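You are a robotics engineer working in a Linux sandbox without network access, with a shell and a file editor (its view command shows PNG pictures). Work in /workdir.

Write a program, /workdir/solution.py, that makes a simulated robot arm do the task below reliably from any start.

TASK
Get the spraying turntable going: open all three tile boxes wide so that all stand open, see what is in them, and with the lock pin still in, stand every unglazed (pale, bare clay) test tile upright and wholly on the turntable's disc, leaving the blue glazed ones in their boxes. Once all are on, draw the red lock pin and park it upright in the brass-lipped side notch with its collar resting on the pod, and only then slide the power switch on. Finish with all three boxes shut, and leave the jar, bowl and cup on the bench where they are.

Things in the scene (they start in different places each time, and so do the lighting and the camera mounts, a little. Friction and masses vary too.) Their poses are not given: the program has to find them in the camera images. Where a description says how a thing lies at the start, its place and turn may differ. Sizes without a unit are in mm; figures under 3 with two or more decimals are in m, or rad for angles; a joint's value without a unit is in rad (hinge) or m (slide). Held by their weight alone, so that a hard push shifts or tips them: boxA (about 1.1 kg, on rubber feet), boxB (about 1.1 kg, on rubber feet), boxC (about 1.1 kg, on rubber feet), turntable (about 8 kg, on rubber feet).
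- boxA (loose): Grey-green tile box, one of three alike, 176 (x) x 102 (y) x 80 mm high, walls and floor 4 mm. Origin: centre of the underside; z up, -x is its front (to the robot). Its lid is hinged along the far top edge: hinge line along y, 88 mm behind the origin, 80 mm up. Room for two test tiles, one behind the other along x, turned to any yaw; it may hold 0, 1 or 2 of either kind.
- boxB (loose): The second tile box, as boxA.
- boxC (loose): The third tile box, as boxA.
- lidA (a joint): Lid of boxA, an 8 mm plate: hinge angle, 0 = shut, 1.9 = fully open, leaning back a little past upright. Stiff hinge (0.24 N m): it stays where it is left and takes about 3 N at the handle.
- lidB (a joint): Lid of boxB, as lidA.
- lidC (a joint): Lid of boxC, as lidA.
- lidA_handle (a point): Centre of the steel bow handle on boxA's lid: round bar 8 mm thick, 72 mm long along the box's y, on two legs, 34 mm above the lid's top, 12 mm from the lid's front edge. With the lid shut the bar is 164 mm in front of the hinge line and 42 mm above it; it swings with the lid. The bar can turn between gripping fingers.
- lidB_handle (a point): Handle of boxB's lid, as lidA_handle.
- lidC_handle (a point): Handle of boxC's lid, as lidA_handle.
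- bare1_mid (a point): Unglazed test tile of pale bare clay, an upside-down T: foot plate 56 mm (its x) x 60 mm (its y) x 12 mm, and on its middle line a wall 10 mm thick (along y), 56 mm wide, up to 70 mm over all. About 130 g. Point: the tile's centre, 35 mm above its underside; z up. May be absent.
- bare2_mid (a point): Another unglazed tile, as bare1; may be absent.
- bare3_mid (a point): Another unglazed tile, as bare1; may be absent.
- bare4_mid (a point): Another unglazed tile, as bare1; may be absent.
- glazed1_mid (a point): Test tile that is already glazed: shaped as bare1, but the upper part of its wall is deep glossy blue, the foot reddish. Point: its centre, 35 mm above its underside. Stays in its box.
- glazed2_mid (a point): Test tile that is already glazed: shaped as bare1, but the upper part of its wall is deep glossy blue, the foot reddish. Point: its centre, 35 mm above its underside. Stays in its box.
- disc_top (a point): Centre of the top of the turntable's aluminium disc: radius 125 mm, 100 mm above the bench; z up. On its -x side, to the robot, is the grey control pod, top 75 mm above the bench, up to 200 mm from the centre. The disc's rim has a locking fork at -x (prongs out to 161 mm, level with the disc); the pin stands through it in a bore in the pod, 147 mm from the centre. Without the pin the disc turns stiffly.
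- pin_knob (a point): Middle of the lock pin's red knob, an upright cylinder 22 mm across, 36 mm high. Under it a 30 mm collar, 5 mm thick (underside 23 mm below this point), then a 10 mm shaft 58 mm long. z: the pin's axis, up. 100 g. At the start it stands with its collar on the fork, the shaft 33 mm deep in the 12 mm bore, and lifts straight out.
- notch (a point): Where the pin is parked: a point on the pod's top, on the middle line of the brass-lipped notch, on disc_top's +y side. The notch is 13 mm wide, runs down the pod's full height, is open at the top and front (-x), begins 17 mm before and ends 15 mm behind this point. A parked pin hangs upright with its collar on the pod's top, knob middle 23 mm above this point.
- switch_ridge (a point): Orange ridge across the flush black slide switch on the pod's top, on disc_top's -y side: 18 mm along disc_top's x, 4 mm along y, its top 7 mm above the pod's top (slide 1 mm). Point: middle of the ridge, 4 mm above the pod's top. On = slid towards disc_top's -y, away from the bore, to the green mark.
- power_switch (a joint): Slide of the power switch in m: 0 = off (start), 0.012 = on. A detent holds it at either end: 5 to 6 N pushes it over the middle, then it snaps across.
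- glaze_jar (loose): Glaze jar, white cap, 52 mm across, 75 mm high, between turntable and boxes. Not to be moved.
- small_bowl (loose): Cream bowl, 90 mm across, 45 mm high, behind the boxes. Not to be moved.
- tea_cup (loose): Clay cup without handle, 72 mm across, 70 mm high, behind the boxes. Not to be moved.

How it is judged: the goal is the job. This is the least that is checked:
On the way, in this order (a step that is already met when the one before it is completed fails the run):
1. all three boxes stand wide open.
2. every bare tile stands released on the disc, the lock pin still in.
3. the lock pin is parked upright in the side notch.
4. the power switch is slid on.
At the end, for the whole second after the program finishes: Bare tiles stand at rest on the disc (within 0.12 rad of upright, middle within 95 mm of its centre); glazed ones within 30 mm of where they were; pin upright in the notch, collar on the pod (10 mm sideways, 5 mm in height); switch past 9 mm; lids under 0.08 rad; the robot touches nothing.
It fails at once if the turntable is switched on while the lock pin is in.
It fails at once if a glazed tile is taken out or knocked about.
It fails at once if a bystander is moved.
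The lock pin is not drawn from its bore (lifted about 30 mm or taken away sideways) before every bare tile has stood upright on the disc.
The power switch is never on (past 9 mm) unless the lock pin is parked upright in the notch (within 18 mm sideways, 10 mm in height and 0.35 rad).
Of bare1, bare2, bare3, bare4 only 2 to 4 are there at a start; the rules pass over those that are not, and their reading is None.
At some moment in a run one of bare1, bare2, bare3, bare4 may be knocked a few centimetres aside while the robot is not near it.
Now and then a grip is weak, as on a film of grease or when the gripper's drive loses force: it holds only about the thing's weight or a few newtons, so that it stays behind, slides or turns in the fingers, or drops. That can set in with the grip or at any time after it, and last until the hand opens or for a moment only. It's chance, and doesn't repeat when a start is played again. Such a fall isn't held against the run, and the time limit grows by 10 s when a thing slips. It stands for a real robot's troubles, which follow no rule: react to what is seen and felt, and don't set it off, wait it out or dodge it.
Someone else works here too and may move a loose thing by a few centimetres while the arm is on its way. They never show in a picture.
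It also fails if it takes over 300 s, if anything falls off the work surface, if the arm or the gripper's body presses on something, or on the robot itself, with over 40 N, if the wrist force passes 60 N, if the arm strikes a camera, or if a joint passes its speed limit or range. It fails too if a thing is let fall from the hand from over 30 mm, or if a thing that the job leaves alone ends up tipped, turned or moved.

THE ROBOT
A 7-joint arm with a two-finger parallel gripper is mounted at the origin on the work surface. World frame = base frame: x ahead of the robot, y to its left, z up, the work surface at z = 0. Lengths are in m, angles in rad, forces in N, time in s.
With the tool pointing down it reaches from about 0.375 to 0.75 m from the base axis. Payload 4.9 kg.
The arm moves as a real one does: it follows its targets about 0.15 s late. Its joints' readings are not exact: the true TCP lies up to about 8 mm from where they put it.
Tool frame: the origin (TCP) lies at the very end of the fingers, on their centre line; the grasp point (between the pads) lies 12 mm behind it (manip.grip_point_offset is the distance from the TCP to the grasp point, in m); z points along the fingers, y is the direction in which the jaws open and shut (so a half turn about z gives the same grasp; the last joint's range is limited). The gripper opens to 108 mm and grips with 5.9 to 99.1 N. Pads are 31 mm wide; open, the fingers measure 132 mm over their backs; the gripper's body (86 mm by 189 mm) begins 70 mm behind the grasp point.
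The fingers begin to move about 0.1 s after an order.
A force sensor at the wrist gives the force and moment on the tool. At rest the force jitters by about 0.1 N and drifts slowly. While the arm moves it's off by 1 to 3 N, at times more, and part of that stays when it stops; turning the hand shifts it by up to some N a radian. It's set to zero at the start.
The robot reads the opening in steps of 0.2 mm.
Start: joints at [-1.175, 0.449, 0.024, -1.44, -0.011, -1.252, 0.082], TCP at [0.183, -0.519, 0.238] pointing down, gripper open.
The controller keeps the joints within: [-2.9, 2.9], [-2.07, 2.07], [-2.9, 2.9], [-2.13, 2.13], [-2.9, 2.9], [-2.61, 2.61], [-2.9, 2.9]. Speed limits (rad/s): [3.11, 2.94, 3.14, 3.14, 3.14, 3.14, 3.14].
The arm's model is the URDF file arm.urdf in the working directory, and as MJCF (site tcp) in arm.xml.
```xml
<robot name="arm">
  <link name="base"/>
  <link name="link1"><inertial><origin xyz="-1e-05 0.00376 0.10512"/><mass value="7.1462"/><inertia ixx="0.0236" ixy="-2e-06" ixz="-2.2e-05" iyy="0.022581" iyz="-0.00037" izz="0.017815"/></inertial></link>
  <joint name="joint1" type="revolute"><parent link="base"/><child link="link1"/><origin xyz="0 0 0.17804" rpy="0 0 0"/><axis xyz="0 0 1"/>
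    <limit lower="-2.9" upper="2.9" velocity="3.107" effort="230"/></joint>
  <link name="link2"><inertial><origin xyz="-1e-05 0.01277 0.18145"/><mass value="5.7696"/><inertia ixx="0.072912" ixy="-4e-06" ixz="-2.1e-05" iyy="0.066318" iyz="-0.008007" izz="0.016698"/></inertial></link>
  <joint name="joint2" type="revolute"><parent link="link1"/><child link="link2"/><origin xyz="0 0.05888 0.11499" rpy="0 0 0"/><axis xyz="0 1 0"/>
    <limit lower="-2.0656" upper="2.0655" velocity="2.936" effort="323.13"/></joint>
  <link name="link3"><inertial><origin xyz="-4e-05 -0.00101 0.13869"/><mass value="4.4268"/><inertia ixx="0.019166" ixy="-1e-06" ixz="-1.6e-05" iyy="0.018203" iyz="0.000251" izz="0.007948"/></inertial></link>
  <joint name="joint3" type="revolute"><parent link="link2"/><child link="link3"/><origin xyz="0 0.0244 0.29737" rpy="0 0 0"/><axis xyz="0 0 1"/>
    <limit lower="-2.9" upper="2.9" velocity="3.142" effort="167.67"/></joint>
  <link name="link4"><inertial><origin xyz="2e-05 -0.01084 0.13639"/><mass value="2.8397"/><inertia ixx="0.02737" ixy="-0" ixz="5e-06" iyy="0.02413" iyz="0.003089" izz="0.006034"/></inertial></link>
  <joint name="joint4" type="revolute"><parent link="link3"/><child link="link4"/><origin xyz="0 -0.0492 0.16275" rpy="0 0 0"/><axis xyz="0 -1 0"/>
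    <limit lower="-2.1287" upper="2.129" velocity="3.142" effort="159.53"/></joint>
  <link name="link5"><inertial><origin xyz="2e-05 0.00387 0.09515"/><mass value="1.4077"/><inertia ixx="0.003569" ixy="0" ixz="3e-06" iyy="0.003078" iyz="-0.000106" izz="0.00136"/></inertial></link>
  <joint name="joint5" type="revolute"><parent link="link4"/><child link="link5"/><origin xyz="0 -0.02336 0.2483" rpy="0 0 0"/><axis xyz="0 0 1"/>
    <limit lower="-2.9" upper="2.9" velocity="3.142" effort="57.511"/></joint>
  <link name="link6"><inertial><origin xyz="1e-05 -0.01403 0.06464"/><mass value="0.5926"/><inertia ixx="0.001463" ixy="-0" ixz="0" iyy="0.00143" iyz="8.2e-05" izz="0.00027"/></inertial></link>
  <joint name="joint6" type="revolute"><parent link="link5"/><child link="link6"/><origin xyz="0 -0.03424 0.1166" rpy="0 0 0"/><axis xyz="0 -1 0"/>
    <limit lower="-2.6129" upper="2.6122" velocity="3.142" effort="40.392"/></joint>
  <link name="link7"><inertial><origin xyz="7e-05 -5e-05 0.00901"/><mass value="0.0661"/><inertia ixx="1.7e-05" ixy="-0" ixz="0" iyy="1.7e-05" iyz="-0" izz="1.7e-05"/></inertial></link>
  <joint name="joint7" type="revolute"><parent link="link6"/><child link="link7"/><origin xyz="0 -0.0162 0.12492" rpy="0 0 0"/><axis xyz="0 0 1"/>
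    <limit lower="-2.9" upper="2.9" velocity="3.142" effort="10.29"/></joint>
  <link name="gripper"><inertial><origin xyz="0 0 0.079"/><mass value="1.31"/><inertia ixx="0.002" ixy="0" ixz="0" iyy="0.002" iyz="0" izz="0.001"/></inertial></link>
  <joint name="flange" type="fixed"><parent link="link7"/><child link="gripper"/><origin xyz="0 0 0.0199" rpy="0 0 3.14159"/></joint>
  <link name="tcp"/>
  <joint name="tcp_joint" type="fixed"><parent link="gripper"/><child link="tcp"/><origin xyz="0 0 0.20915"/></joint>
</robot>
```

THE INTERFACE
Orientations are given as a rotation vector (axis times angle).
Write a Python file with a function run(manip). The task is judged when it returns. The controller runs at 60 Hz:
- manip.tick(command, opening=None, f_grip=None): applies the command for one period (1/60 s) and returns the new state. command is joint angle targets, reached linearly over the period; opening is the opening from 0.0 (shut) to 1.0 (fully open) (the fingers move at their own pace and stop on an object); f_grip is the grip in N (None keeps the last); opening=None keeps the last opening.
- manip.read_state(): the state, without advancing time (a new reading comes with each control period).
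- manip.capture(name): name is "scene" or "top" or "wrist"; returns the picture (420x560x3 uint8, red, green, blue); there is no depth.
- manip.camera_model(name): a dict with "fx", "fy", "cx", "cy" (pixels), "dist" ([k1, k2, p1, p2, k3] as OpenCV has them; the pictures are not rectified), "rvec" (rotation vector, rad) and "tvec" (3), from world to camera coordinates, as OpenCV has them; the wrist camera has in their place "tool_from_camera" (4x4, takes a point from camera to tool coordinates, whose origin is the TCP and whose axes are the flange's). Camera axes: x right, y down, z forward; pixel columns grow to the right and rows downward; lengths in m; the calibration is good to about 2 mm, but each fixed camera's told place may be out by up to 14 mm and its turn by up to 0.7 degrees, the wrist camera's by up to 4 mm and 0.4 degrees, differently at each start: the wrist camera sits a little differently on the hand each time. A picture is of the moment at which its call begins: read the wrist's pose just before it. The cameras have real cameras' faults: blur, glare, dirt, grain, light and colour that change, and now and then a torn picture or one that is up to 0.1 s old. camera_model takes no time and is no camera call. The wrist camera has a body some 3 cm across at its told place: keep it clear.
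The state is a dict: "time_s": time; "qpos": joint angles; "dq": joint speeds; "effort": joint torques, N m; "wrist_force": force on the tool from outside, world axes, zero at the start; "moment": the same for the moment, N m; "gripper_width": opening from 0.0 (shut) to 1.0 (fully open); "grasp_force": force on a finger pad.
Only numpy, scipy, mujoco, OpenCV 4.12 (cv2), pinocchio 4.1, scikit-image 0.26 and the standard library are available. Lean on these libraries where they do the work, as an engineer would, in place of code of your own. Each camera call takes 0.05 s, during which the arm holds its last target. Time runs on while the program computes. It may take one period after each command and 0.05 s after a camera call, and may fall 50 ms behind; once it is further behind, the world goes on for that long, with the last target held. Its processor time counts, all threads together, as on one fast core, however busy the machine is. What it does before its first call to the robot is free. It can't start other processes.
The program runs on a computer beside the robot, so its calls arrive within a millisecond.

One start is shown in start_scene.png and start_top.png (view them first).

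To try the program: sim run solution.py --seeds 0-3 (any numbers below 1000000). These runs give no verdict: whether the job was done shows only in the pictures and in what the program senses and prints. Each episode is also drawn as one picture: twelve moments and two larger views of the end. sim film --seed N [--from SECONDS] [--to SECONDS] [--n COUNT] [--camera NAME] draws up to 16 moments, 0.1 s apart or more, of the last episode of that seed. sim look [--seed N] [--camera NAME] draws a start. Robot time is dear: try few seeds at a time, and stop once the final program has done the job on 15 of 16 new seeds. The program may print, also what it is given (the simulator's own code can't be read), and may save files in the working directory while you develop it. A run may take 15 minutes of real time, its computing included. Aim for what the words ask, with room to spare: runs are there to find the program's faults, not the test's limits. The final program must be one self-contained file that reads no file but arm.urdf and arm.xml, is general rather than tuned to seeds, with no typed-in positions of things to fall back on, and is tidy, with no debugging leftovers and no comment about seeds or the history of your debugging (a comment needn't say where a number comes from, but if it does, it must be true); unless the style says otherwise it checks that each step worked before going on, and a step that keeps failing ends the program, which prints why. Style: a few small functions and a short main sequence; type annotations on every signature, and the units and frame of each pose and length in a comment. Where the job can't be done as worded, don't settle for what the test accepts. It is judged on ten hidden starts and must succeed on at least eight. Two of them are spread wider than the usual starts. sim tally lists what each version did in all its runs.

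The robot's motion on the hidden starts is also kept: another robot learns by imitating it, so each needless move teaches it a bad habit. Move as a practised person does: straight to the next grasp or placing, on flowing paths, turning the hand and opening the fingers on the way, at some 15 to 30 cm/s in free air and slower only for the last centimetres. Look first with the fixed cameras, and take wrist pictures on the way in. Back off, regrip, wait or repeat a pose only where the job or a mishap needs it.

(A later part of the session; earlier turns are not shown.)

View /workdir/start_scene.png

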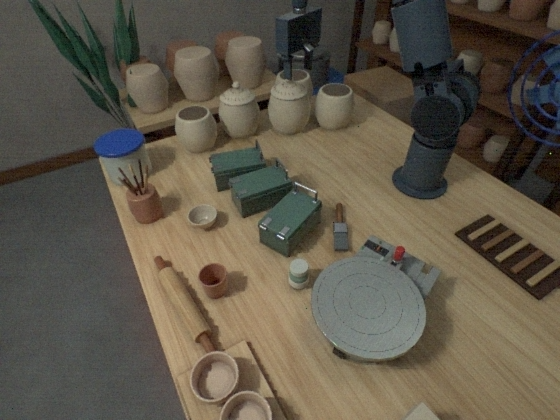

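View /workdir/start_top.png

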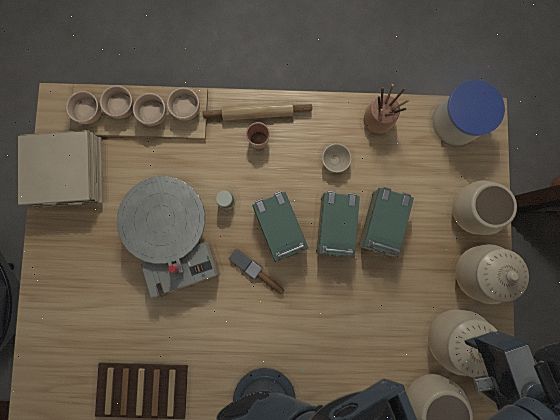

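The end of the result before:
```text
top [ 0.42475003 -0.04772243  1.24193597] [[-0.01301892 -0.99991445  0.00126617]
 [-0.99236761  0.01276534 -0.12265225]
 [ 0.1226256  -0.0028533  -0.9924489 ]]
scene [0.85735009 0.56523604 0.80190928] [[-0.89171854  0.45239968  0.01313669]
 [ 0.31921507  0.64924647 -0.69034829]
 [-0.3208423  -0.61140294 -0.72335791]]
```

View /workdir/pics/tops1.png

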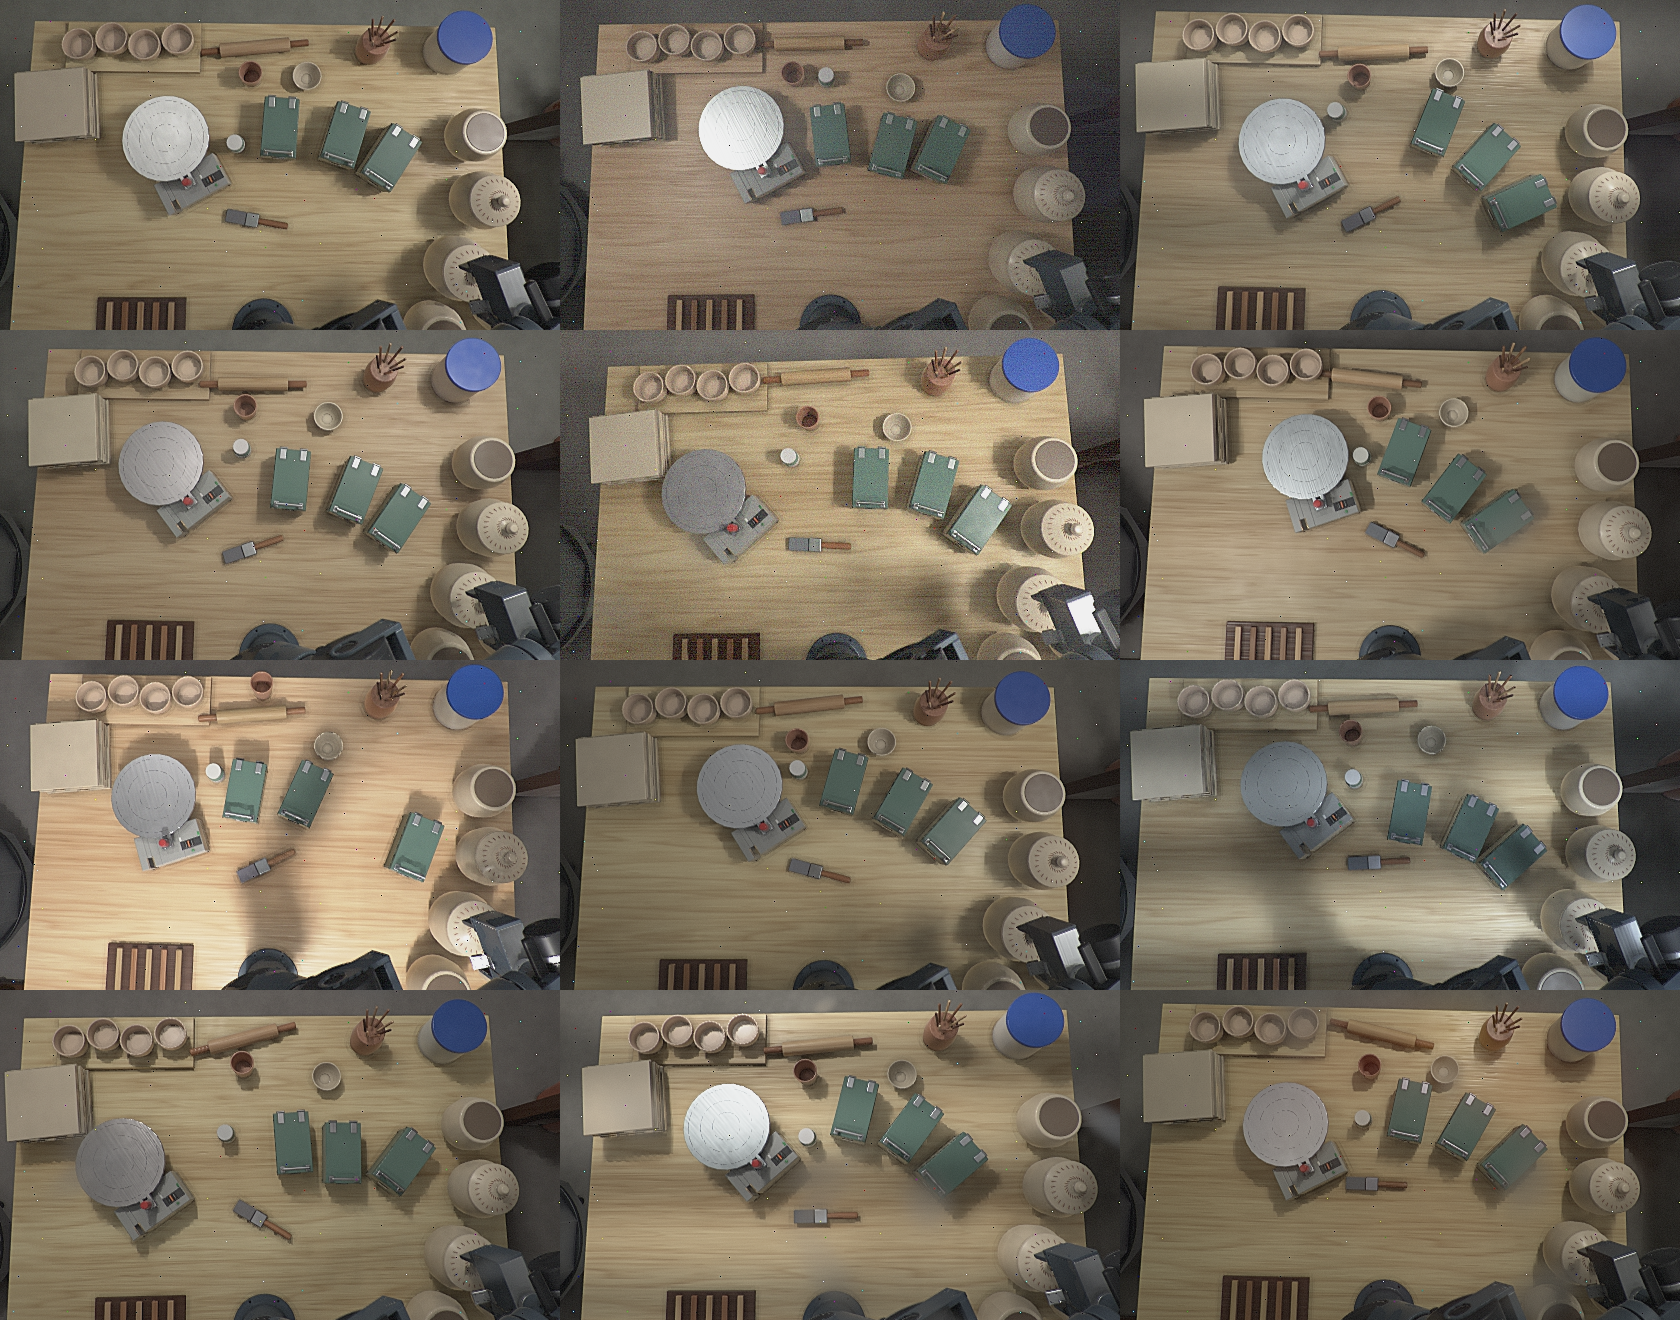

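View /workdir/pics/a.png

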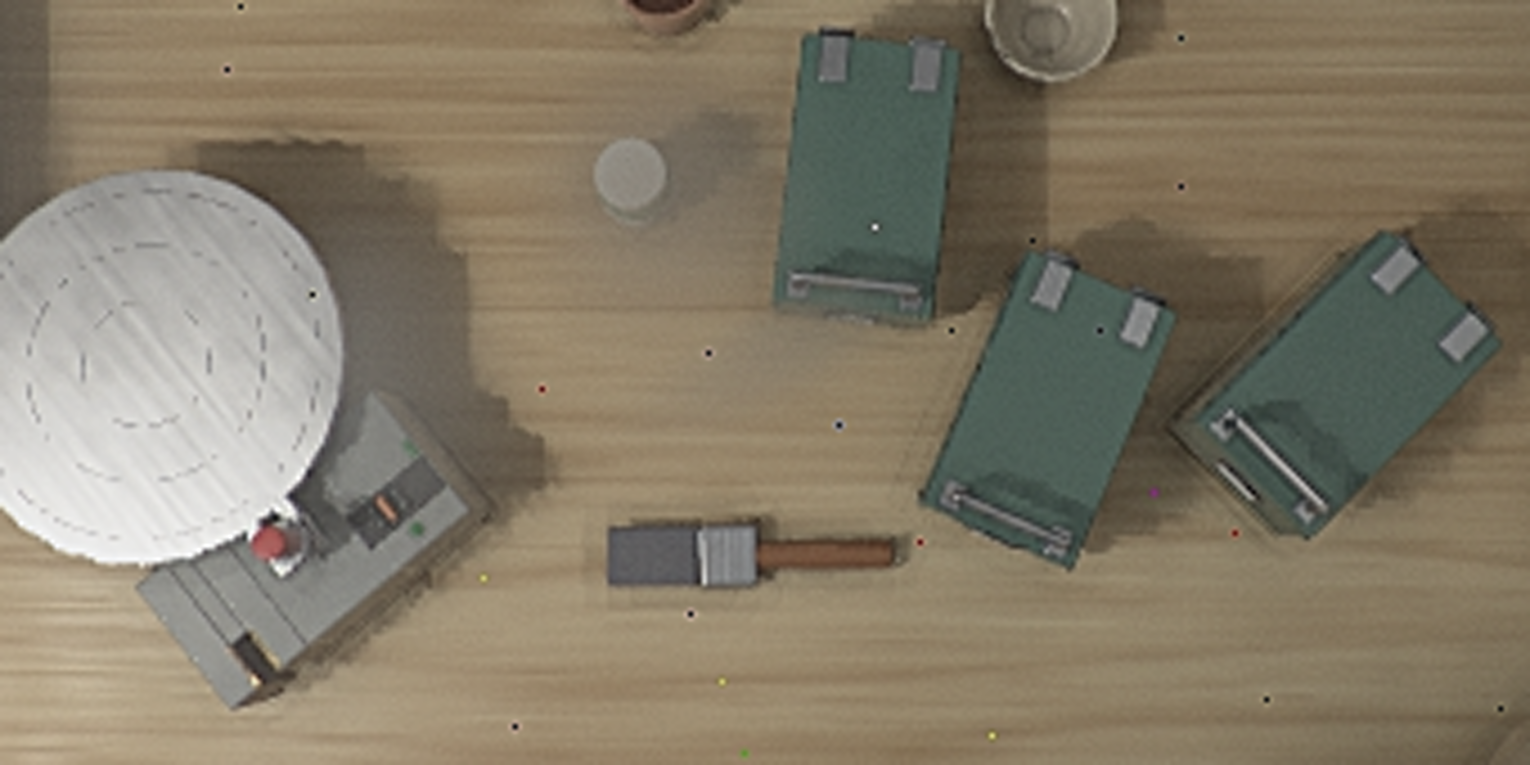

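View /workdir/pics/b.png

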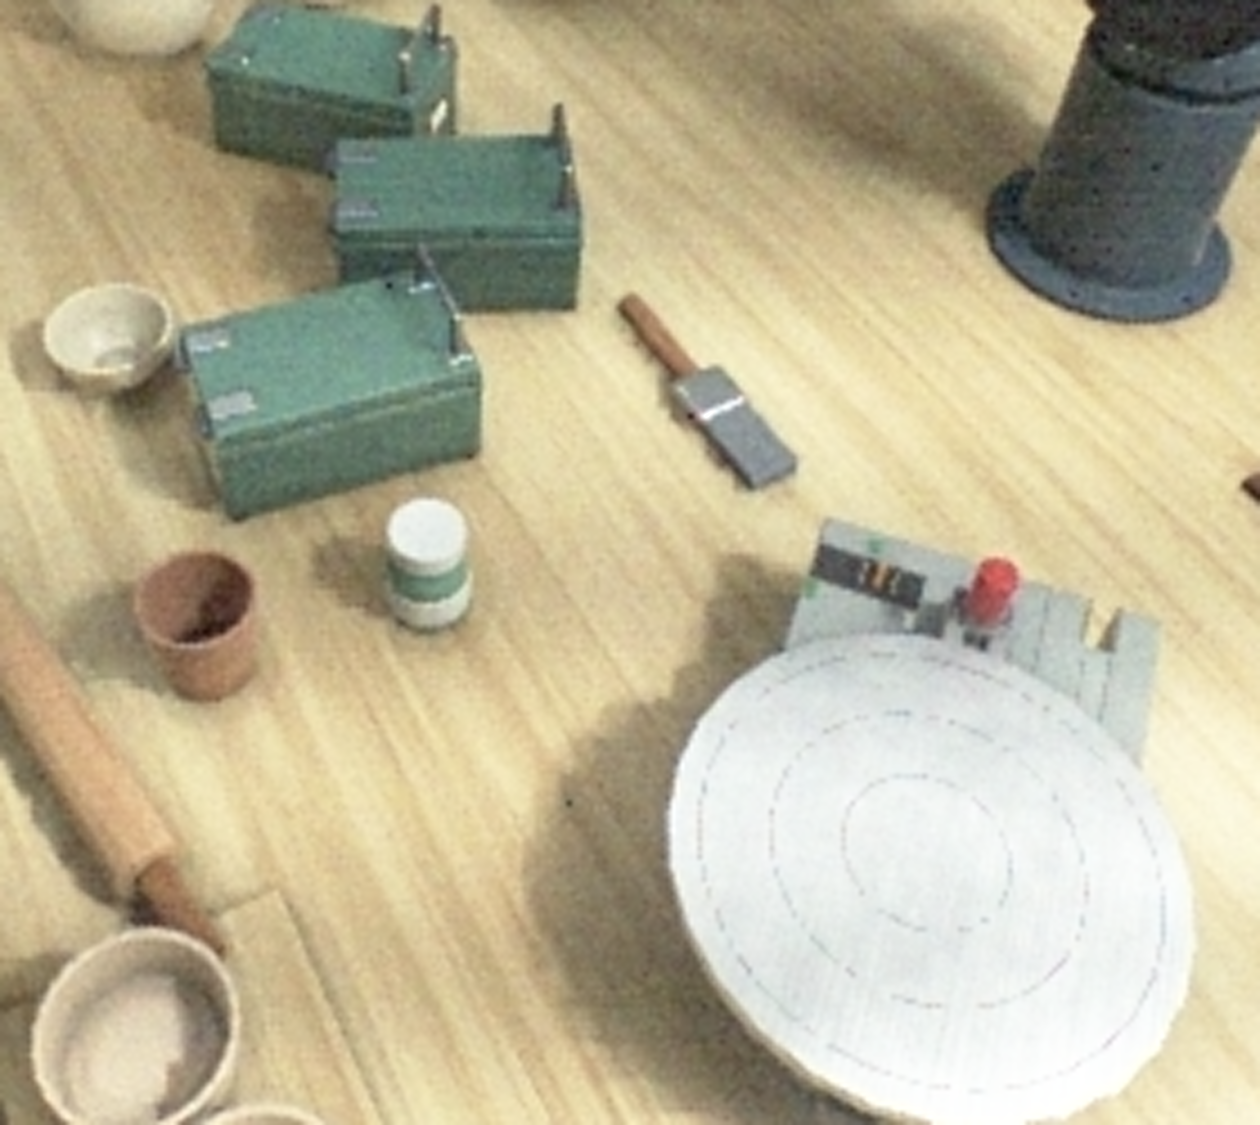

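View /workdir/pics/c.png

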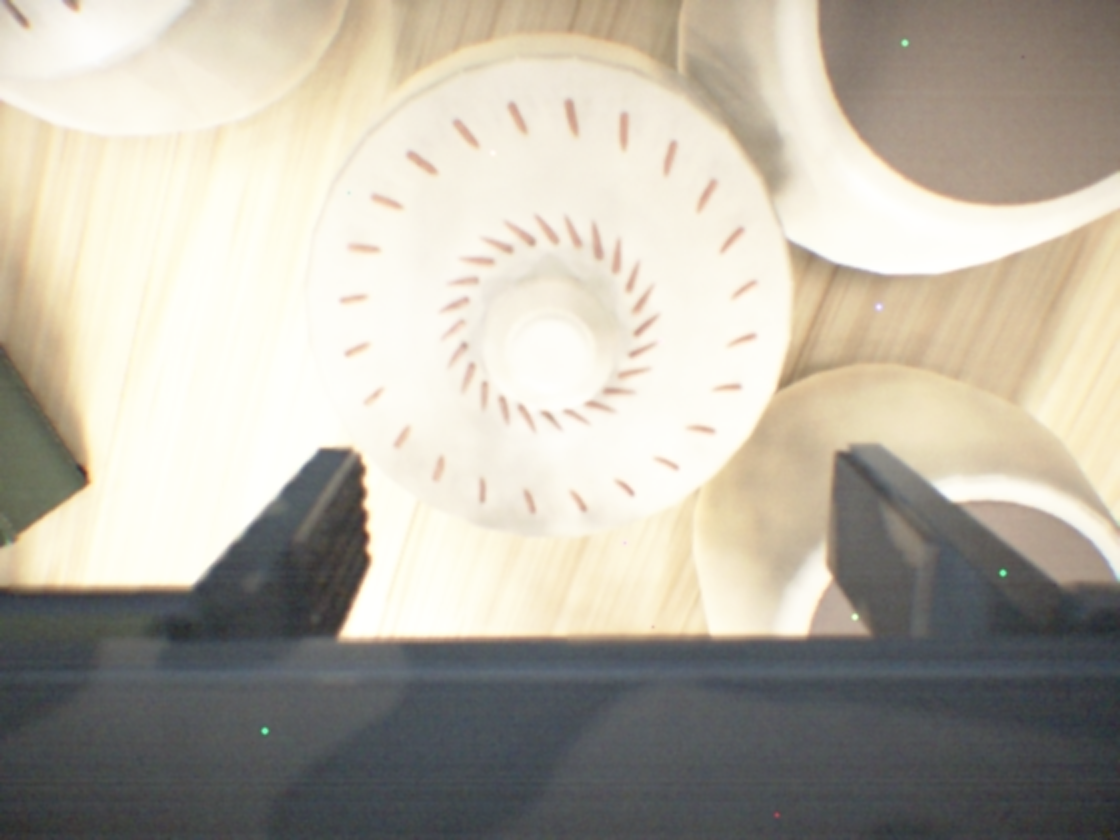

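```bash
cd /workdir; cat > dev/t1.py <<'E'
import mujoco, numpy as np, cv2, pickle, time
np.set_printoptions(precision=3,suppress=True)
m=mujoco.MjModel.from_xml_path('arm.xml');d=mujoco.MjData(m)
d.qpos[:]=[-1.175, 0.449, 0.024, -1.44, -0.011, -1.252, 0.082];mujoco.mj_kinematics(m,d)
print(d.site_xpos,d.site_xmat.reshape(3,3)); print(d.xpos)
def rect(img,mod,z,x0,x1,y0,y1,res):
    X,Y=np.meshgrid(np.arange(x0,x1,res),np.arange(y0,y1,res))
    P=np.c_[X.ravel(),Y.ravel(),np.full(X.size,z)]
    uv=cv2.projectPoints(P,mod['rvec'],mod['tvec'],np.array([[mod['fx'],0,mod['cx']],[0,mod['fy'],mod['cy']],[0,0,1]]),mod['dist'])[0].reshape(*X.shape,2).astype('f4')
    return cv2.remap(img,uv,None,cv2.INTER_LINEAR)
rows=[]
for s in (0,6,9,11,13,16,18,20):
    D=pickle.load(open(f'data/s{s}.pkl','rb'))
    im=cv2.medianBlur(D['top'][0],3)
    r=rect(im,D['top_m'],0.09,0.15,0.85,-0.65,0.65,0.003).astype('f4')
    L=np.log(r+8); g=L[...,1]-L[...,0]; b=L[...,2]-L[...,0]; 
    f=lambda a:np.repeat(np.clip(a,0,255)[...,None],3,2)
    rows.append(np.hstack([r[...,::-1],f(128+g*400),f(200+b*300)]).astype('u1'))
cv2.imwrite('pics/a.png',np.vstack([np.hstack(rows[i:i+3]) if i<6 else np.hstack(rows[i:i+2]+[rows[0]*0]) for i in (0,3,6)]))
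E
python3 dev/t1.py
```

View /workdir/pics/a.png

```text
[[ 0.183 -0.519  0.239]] [[ 0.332 -0.943  0.   ]
 [-0.943 -0.332 -0.001]
 [ 0.001 -0.    -1.   ]]
[[ 0.     0.     0.   ]
 [ 0.     0.     0.178]
 [ 0.054  0.023  0.293]
 [ 0.127 -0.087  0.561]
 [ 0.109 -0.172  0.707]
 [ 0.184 -0.397  0.629]
 [ 0.198 -0.512  0.593]
 [ 0.183 -0.519  0.468]
 [ 0.183 -0.519  0.448]]
```

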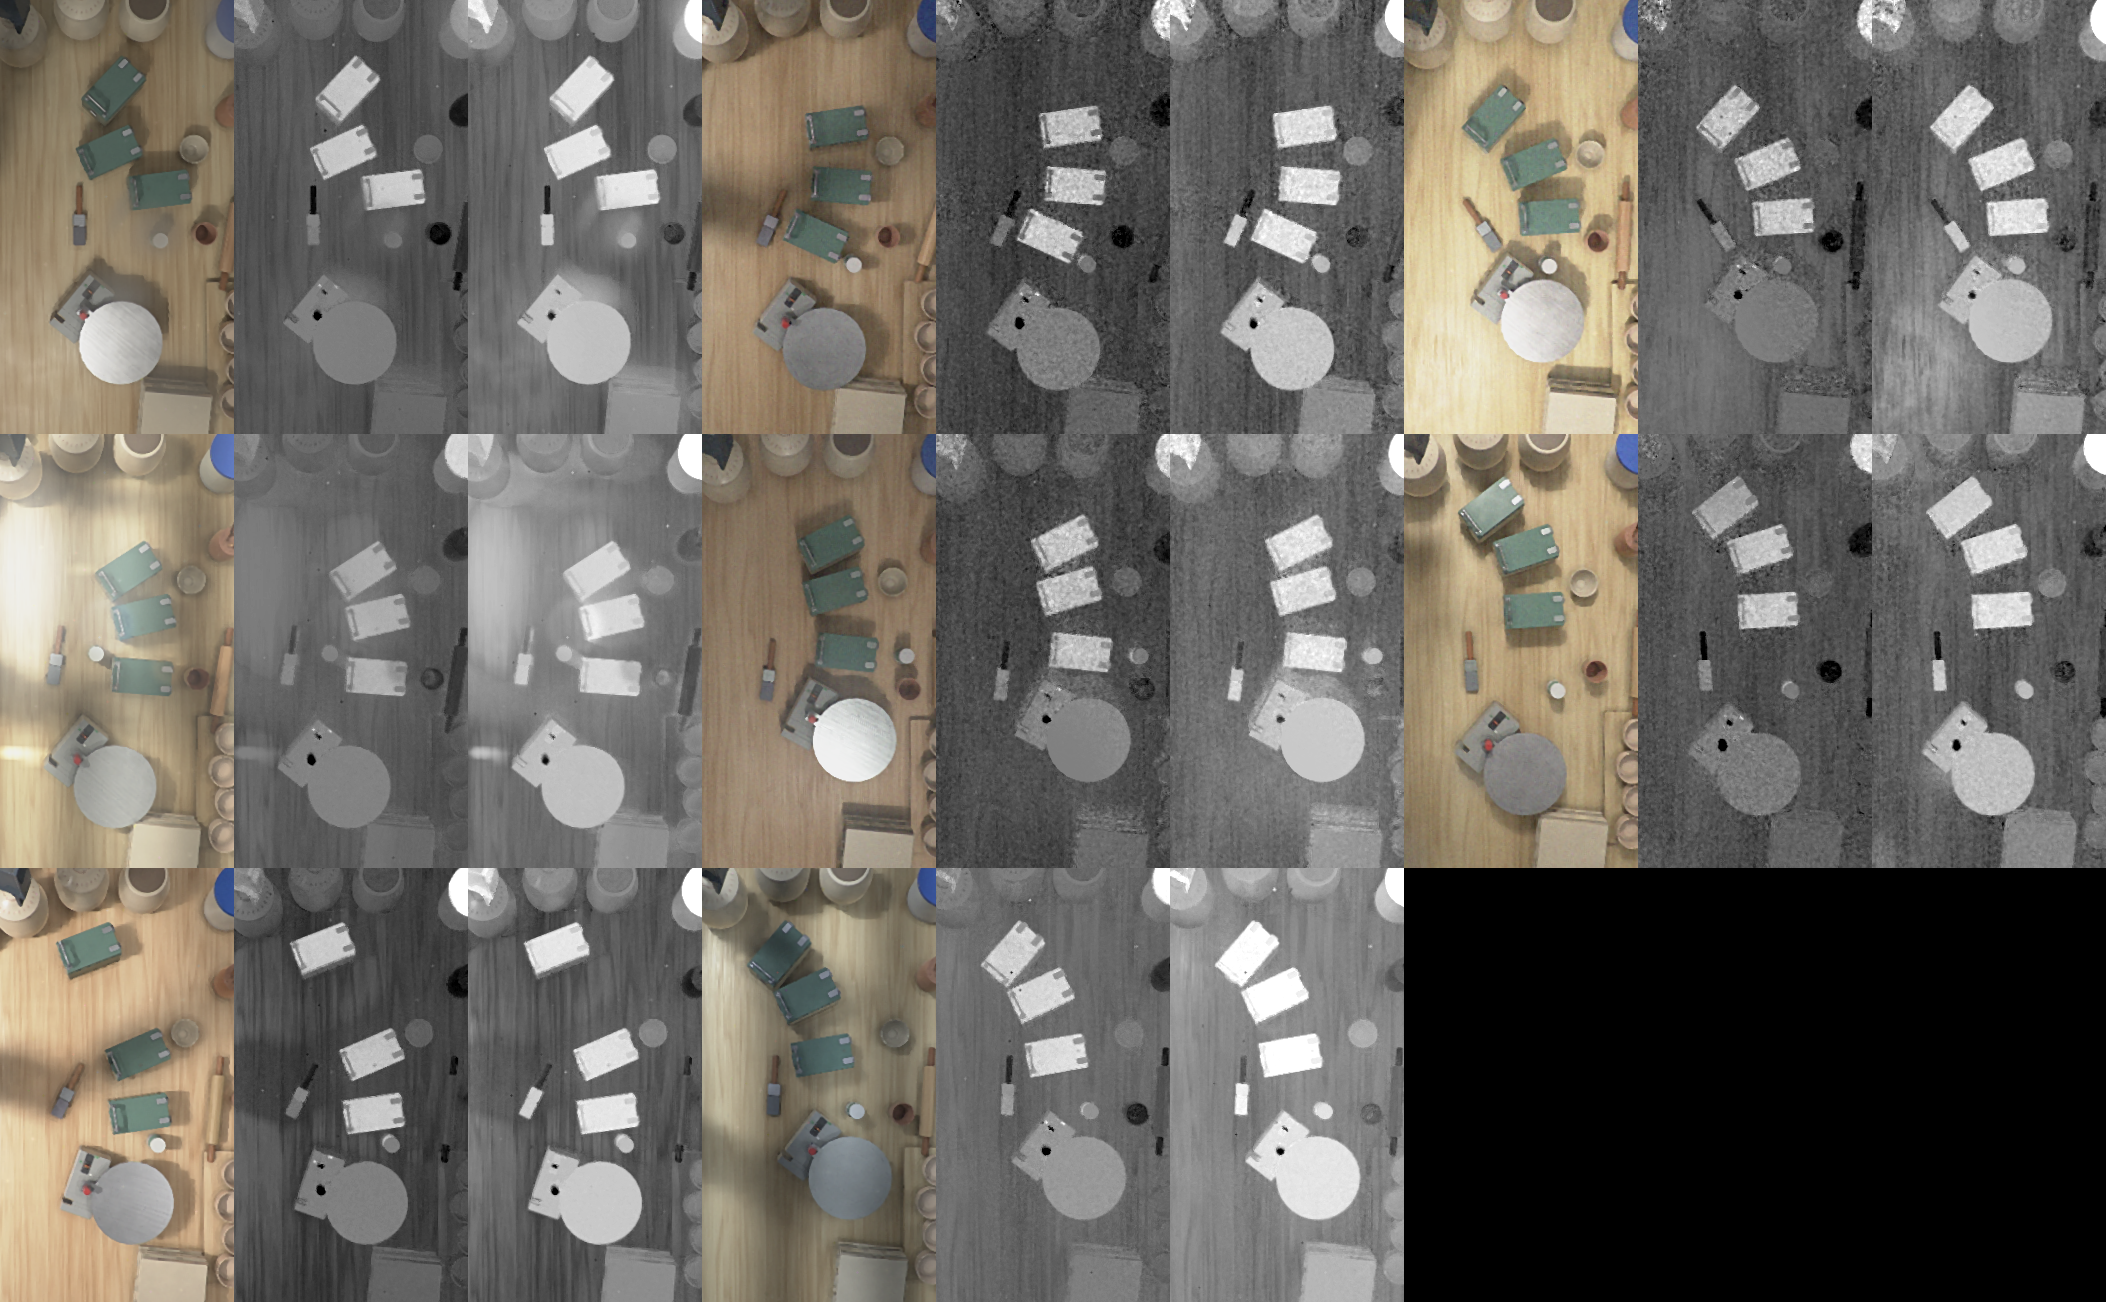

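```bash
cd /workdir; cat > dev/base.py <<'E'
import mujoco, numpy as np, cv2, time, pickle
from collections import deque
from scipy.spatial.transform import Rotation as Rot
cv2.setNumThreads(1)
DT=1/60
def pose(p,R):
    T=np.eye(4);T[:3,:3]=R;T[:3,3]=p;return T
def rz(a): return Rot.from_rotvec([0,0,a]).as_matrix()
def ry(a): return Rot.from_rotvec([0,a,0]).as_matrix()
def rx(a): return Rot.from_rotvec([a,0,0]).as_matrix()
def down(a): return rz(a)@np.diag([1.,-1,-1])
def ap(T,P): return np.asarray(P)@T[:3,:3].T+T[:3,3]
def wrap(a,p=2*np.pi): return (a+p/2)%p-p/2
M=mujoco.MjModel.from_xml_path('/workdir/arm.xml');D=mujoco.MjData(M)
def fk(q):
    D.qpos[:]=q;mujoco.mj_kinematics(M,D);return pose(D.site_xpos[0],D.site_xmat[0].reshape(3,3))
def ik(T,q,n=4):
    q=q.copy();J=np.zeros((6,7))
    for _ in range(n):
        C=fk(q);mujoco.mj_comPos(M,D);mujoco.mj_jacSite(M,D,J[:3],J[3:],0)
        e=np.r_[T[:3,3]-C[:3,3],cv2.Rodrigues(T[:3,:3]@C[:3,:3].T)[0].ravel()]
        idx=[0,1,3,4,5,6];A=J[:,idx]
        q[idx]+=A.T@np.linalg.solve(A@A.T+1e-5*np.eye(6),e)
    return q
class View:
    def __init__(s,img,mod,tool=None):
        s.img=img;s.mod=mod
        s.T=np.linalg.inv(tool@mod['tool_from_camera']) if tool is not None else pose(mod['tvec'],cv2.Rodrigues(np.array(mod['rvec']))[0])
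    def project(s,P):
        c=ap(s.T,P);x=c[...,0]/c[...,2];y=c[...,1]/c[...,2];k=s.mod['dist'];r=x*x+y*y
        g=1+r*(k[0]+r*(k[1]+r*k[4]))
        return np.stack([s.mod['fx']*(x*g+2*k[2]*x*y+k[3]*(r+2*x*x))+s.mod['cx'],s.mod['fy']*(y*g+k[2]*(r+2*y*y)+2*k[3]*x*y)+s.mod['cy']],-1)
    def rect(s,F,z,x0,x1,y0,y1,res,img=None):
        X,Y=np.meshgrid(np.arange(x0,x1,res),np.arange(y0,y1,res))
        uv=s.project(ap(F,np.stack([X,Y,np.full_like(X,z)],-1))).astype('f4')
        return cv2.remap(s.img if img is None else img,uv,None,cv2.INTER_LINEAR)
def coarse(v):
    res=0.004;x0,y0=0.15,-0.65
    L=np.log(v.rect(np.eye(4),0.09,x0,0.9,y0,0.65,res,cv2.medianBlur(v.img,3)).astype('f4')+8)
    g=L[...,1]-L[...,0];b=L[...,2]-L[...,0];g-=np.median(g);b-=np.median(b)
    X,Y=np.meshgrid(np.arange(-32,33)*res,np.arange(-32,33)*res)
    f=np.clip(g-0.8*np.clip(b-2*g,0,9),0,.4)
    S=[];yaws=np.arange(-1.5,1.0,0.08)
    for a in yaws:
        u=np.abs(X*np.cos(a)+Y*np.sin(a))-.088;w=np.abs(-X*np.sin(a)+Y*np.cos(a))-.051
        d=np.maximum(u,w);i=d<0;o=(d>0.002)&(d<.016)
        S.append(cv2.filter2D(f,-1,(i/i.sum()-o/o.sum()).astype('f4')))
    S=np.array(S);best=S.max(0);boxes=[]
    for _ in range(3):
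        r,c=np.unravel_index(best.argmax(),best.shape)
        boxes.append((x0+c*res,y0+r*res,yaws[S[:,r,c].argmax()],best[r,c]));cv2.circle(best,(int(c),int(r)),24,-1,-1)
    X,Y=np.meshgrid(np.arange(-38,39)*res,np.arange(-38,39)*res);R=np.hypot(X,Y);i=R<.123;o=(R>.127)&(R<.145)
    s=cv2.filter2D(np.clip(b,0,.45)-np.clip(g-.25,0,1)*2,-1,(i/i.sum()-o/o.sum()).astype('f4'))
    r,c=np.unravel_index(s.argmax(),s.shape);ctr=np.array([x0+c*res,y0+r*res])
    a=np.arange(-1.6,1.6,0.01)+np.arctan2(ctr[1],ctr[0])
    P=np.c_[ctr[0]-.147*np.cos(a),ctr[1]-.147*np.sin(a),np.full(len(a),.135)]
    Li=np.log(cv2.GaussianBlur(v.img,(0,0),1.5).astype('f4')+8)
    red=cv2.remap(Li[...,0]-Li[...,1],v.project(P)[None].astype('f4'),None,1)[0]
    return sorted(boxes,key=lambda b:b[1]),(ctr[0],ctr[1],a[red.argmax()],s[r,c],red.max())
class Arm:
    def __init__(s,manip):
        s.m=manip;s.st=manip.read_state();s.q=np.array(s.st['qpos']);s.T=fk(s.q)
        s.f1=deque([s.q]*14,14);s.f2=deque([s.q]*8,8);s.op=1.;s.fg=20;s.log=[];s.pics=[]
    def tick(s,T=None):
        if T is not None: s.T=T;s.q=ik(T,s.q,2)
        s.f1.append(s.q);s.f2.append(np.mean(s.f1,0));c=np.mean(s.f2,0)
        s.st=s.m.tick(c,s.op,s.fg);s.log.append((c,s.st))
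    def move(s,T,v=.25,w=1.4):
        A=s.T;r=Rot.from_matrix(T[:3,:3]@A[:3,:3].T).as_rotvec();d=T[:3,3]-A[:3,3]
        n=int(max(np.linalg.norm(d)/v,np.linalg.norm(r)/w)/DT)+1
        for i in range(1,n+1): s.tick(pose(A[:3,3]+d*i/n,Rot.from_rotvec(r*i/n).as_matrix()@A[:3,:3]))
    def wait(s,t):
        for _ in range(int(t/DT)): s.tick()
    def shot(s,name='wrist',tag=''):
        st=s.m.read_state();img=s.m.capture(name);mod=s.m.camera_model(name);tool=fk(st['qpos']) if name=='wrist' else None
        s.pics.append(dict(name=name,tag=tag,img=img,mod=mod,tool=tool,st=st));return View(img,mod,tool)
E
cat > dev/t2.py <<'E'
import sys;sys.path.insert(0,'dev')
from base import *
for s in range(23):
    d=pickle.load(open(f'data/s{s}.pkl','rb'));t=time.process_time()
    b,tt=coarse(View(d['top'][0],d['top_m']))
    print(s,' | '.join('r%.2f az%.2f dy%.2f s%.2f'%(np.hypot(x,y),np.arctan2(y,x),a-np.arctan2(y,x),sc) for x,y,a,sc in b),np.round(tt,2),'%.3f'%(time.process_time()-t))
E
python3 dev/t2.py
```

```text
0 r0.62 az-0.66 dy-0.20 s0.22 | r0.52 az-0.39 dy0.01 s0.24 | r0.63 az-0.13 dy-0.01 s0.24 [0.51 0.38 0.72 0.18 0.51] 0.153
1 r0.61 az-0.62 dy0.00 s0.22 | r0.59 az-0.36 dy-0.02 s0.22 | r0.58 az-0.03 dy0.13 s0.23 [0.5  0.36 0.51 0.26 0.61] 0.126
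2 r0.52 az-0.59 dy-0.43 s0.25 | r0.59 az-0.31 dy-0.39 s0.23 | r0.62 az-0.04 dy-0.34 s0.24 [0.57 0.27 0.59 0.26 0.64] 0.122
3 r0.60 az-0.68 dy-0.18 s0.16 | r0.60 az-0.41 dy-0.13 s0.16 | r0.60 az-0.12 dy-0.10 s0.17 [ 0.9  -0.65 -0.34  0.33  0.17] 0.122
4 r0.60 az-0.57 dy0.11 s0.20 | r0.57 az-0.31 dy0.09 s0.21 | r0.55 az0.01 dy0.09 s0.23 [0.52 0.29 0.49 0.27 0.78] 0.122
5 r0.54 az-0.81 dy-0.29 s0.22 | r0.57 az-0.55 dy-0.23 s0.24 | r0.62 az-0.24 dy-0.14 s0.26 [ 0.43 -0.34  0.61  0.16  0.1 ] 0.125
6 r0.61 az-0.46 dy0.32 s0.24 | r0.57 az-0.16 dy0.26 s0.26 | r0.49 az0.12 dy0.30 s0.26 [0.51 0.39 0.64 0.26 0.75] 0.121
7 r0.60 az-0.62 dy0.16 s0.26 | r0.54 az-0.39 dy0.25 s0.28 | r0.50 az-0.05 dy0.23 s0.29 [0.57 0.28 0.51 0.29 0.81] 0.119
8 r0.58 az-0.59 dy-0.19 s0.23 | r0.61 az-0.34 dy-0.20 s0.23 | r0.62 az-0.06 dy-0.24 s0.24 [0.5  0.34 0.52 0.27 0.81] 0.119
9 r0.51 az-0.62 dy-0.24 s0.20 | r0.56 az-0.29 dy-0.09 s0.22 | r0.59 az-0.00 dy-0.06 s0.22 [0.56 0.31 0.64 0.2  0.52] 0.118
10 r0.50 az-0.71 dy-0.31 s0.23 | r0.55 az-0.45 dy-0.17 s0.24 | r0.60 az-0.15 dy-0.23 s0.26 [0.57 0.27 0.7  0.27 0.72] 0.120
11 r0.59 az-0.43 dy-0.11 s0.13 | r0.59 az-0.17 dy-0.05 s0.15 | r0.58 az0.14 dy-0.04 s0.15 [ 0.9  -0.62  0.08  0.21  0.13] 0.120
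12 r0.62 az-0.61 dy-0.01 s0.19 | r0.62 az-0.38 dy0.08 s0.22 | r0.60 az-0.06 dy-0.00 s0.24 [0.57 0.29 0.5  0.25 0.65] 0.119
13 r0.63 az-0.55 dy0.09 s0.24 | r0.58 az-0.32 dy0.02 s0.24 | r0.58 az0.00 dy0.10 s0.24 [0.61 0.27 0.51 0.19 0.45] 0.120
14 r0.53 az-0.81 dy-0.29 s0.22 | r0.58 az-0.53 dy-0.17 s0.23 | r0.61 az-0.23 dy-0.15 s0.22 [ 0.9  -0.62 -0.17  0.23  0.11] 0.119
15 r0.55 az-0.72 dy0.10 s0.23 | r0.55 az-0.45 dy0.07 s0.22 | r0.52 az-0.10 dy0.04 s0.25 [ 0.9  -0.63 -0.48  0.24  0.13] 0.117
16 r0.59 az-0.81 dy0.11 s0.15 | r0.60 az-0.54 dy0.24 s0.23 | r0.55 az-0.22 dy0.16 s0.25 [0.51 0.37 0.74 0.23 0.81] 0.122
17 r0.49 az-0.63 dy-0.31 s0.18 | r0.52 az-0.33 dy-0.29 s0.25 | r0.59 az-0.03 dy-0.35 s0.24 [0.57 0.27 0.36 0.26 0.65] 0.120
18 r0.58 az-0.78 dy0.40 s0.28 | r0.57 az-0.16 dy-0.22 s0.27 | r0.57 az0.15 dy-0.29 s0.29 [0.55 0.35 0.36 0.29 0.73] 0.119
19 r0.61 az-0.64 dy-0.06 s0.15 | r0.61 az-0.36 dy-0.18 s0.21 | r0.63 az-0.07 dy-0.15 s0.22 [0.61 0.26 0.6  0.27 0.67] 0.119
20 r0.55 az-0.81 dy-0.05 s0.20 | r0.54 az-0.53 dy0.07 s0.22 | r0.52 az-0.17 dy0.03 s0.24 [0.59 0.28 0.66 0.24 0.66] 0.129
21 r0.63 az-0.69 dy-0.01 s0.20 | r0.56 az-0.41 dy0.35 s0.21 | r0.55 az-0.14 dy0.16 s0.23 [0.5  0.42 0.61 0.2  0.74] 0.120
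22 r0.57 az-0.66 dy-0.20 s0.21 | r0.61 az-0.40 dy-0.22 s0.24 | r0.62 az-0.11 dy-0.19 s0.23 [0.57 0.3  0.72 0.28 0.72] 0.120
```

```bash
cd /workdir; python3 - <<'E'
s=open('dev/base.py').read()
s=s.replace("    r,c=np.unravel_index(s.argmax(),s.shape);ctr","    s=np.minimum(s,cv2.dilate(cv2.blur(-g,(3,3)),((R>.135)&(R<.16)&(X<0)).astype('u1')));XX,YY=np.meshgrid(x0+np.arange(s.shape[1])*res,y0+np.arange(s.shape[0])*res);s[np.hypot(XX,YY)>.85]=-1\n    for bx in boxes: s[np.hypot(XX-bx[0],YY-bx[1])<.16]=-1\n    r,c=np.unravel_index(s.argmax(),s.shape);ctr")
open('dev/base.py','w').write(s)
E
python3 dev/t2.py | sed 's/.*\[//'
cat > dev/ex1_body.py <<'E'
def run(manip):
    a=Arm(manip);v=a.shot('top');a.shot('scene');a.shot('wrist','start');boxes,tt=coarse(v);print(boxes,tt)
    a.move(pose(a.T[:3,3]+[0.03,0.03,.04],a.T[:3,:3]))
    a.op=.45
    for k,(x,y,yaw,_) in enumerate(boxes):
        B=pose([x,y,0],rz(yaw))
        a.move(B@pose([-.076,0,.22],down(np.pi/2)));a.shot('wrist',f'box{k}_moving');a.wait(.7);a.shot('wrist',f'box{k}_hi')
        a.move(B@pose([-.076,0,.16],down(np.pi/2)));a.wait(.7);a.shot('wrist',f'box{k}_lo')
    a.shot('scene','side');a.shot('top','side')
    F=pose([tt[0],tt[1],0],rz(tt[2]))
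    a.move(a.T@pose([0,0,-.06],np.eye(3)))
    a.move(F@pose([-.147,0,.22],down(0)));a.wait(.7);a.shot('wrist','pod_hi');a.shot('scene','pod')
    a.move(F@pose([-.147,0,.17],down(0)));a.wait(.7);a.shot('wrist','pod_lo')
    a.move(F@pose([-.22,0,.17],down(0)));a.wait(.7);a.shot('wrist','pod_back')
    a.op=0
    a.move(F@pose([0,0,.2],down(0)));a.wait(.7);a.shot('wrist','disc')
    a.move(F@pose([0,0,.118],down(0)));a.wait(.7);f0=a.st['wrist_force'][2]
    for i in range(400):
        a.tick(a.T@pose([0,0,.008*DT],np.eye(3)))
        if a.st['wrist_force'][2]-f0>2: break
    a.f1.extend([a.log[-1][0]]*20);a.f2.extend([a.log[-1][0]]*20);a.q=a.log[-1][0];a.T=fk(a.q)
    a.wait(.7);a.shot('wrist','touch');print(fk(a.st['qpos'])[:3,3],a.st['wrist_force'])
    a.move(F@pose([0,0,.13],down(0)));a.op=1;a.wait(1.2);a.shot('wrist','open')
    pickle.dump((a.log,a.pics,boxes,tt),open('/workdir/data/ex1.pkl','wb'))
E
cat dev/base.py dev/ex1_body.py > dev/ex1.py; sim run dev/ex1.py --seeds 1
```

```text
0.51 0.38 0.72 0.18 0.51] 0.213
0.5  0.36 0.51 0.26 0.61] 0.123
0.57 0.27 0.59 0.26 0.64] 0.124
0.56 0.29 0.5  0.27 0.58] 0.122
0.52 0.29 0.49 0.27 0.78] 0.128
0.51 0.39 0.66 0.12 0.33] 0.118
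0.51 0.39 0.64 0.26 0.75] 0.122
0.57 0.28 0.51 0.29 0.81] 0.121
0.5  0.34 0.52 0.27 0.81] 0.123
0.56 0.31 0.64 0.2  0.52] 0.121
0.57 0.27 0.7  0.27 0.72] 0.123
0.49 0.41 0.69 0.15 0.56] 0.120
0.57 0.29 0.5  0.25 0.65] 0.124
0.61 0.27 0.51 0.19 0.45] 0.122
0.53 0.31 0.55 0.22 0.65] 0.124
0.57 0.34 0.69 0.23 0.6 ] 0.125
0.51 0.37 0.74 0.23 0.81] 0.121
0.57 0.27 0.36 0.26 0.65] 0.120
0.55 0.35 0.36 0.29 0.73] 0.121
0.61 0.26 0.6  0.27 0.67] 0.121
0.59 0.28 0.66 0.24 0.66] 0.120
0.5  0.42 0.61 0.2  0.74] 0.120
0.57 0.3  0.72 0.28 0.72] 0.119
seed 1: ran (22.21 s, 0.14 s of it while the program computed)
  peaks (forces smoothed over 0.04 s; joint_speed as a share of its limit): {'wrist_N': 13.13, 'joint_speed': 0.44}
  printed:
    [(np.float64(0.494), np.float64(-0.35400000000000004), np.float64(-0.6199999999999992), np.float32(0.21944727)), (np.float64(0.554), np.float64(-0.20600000000000002), np.float64(-0.379999999999999), np.float32(0.2213283)), (np.float64(0.582), np.float64(-0.018000000000000016), np.float64(0.10000000000000142), np.float32(0.23056388))] (np.float64(0.502), np.float64(0.362), np.float64(0.514757344253576), np.float32(0.26027986), np.float32(0.61888844))
    [0.50202812 0.3620149  0.09816588] [-2.82636431  0.0798051  12.65223809]
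seed 1 drawn, picture: /workdir/pics/film_29_1.png
1 run
```

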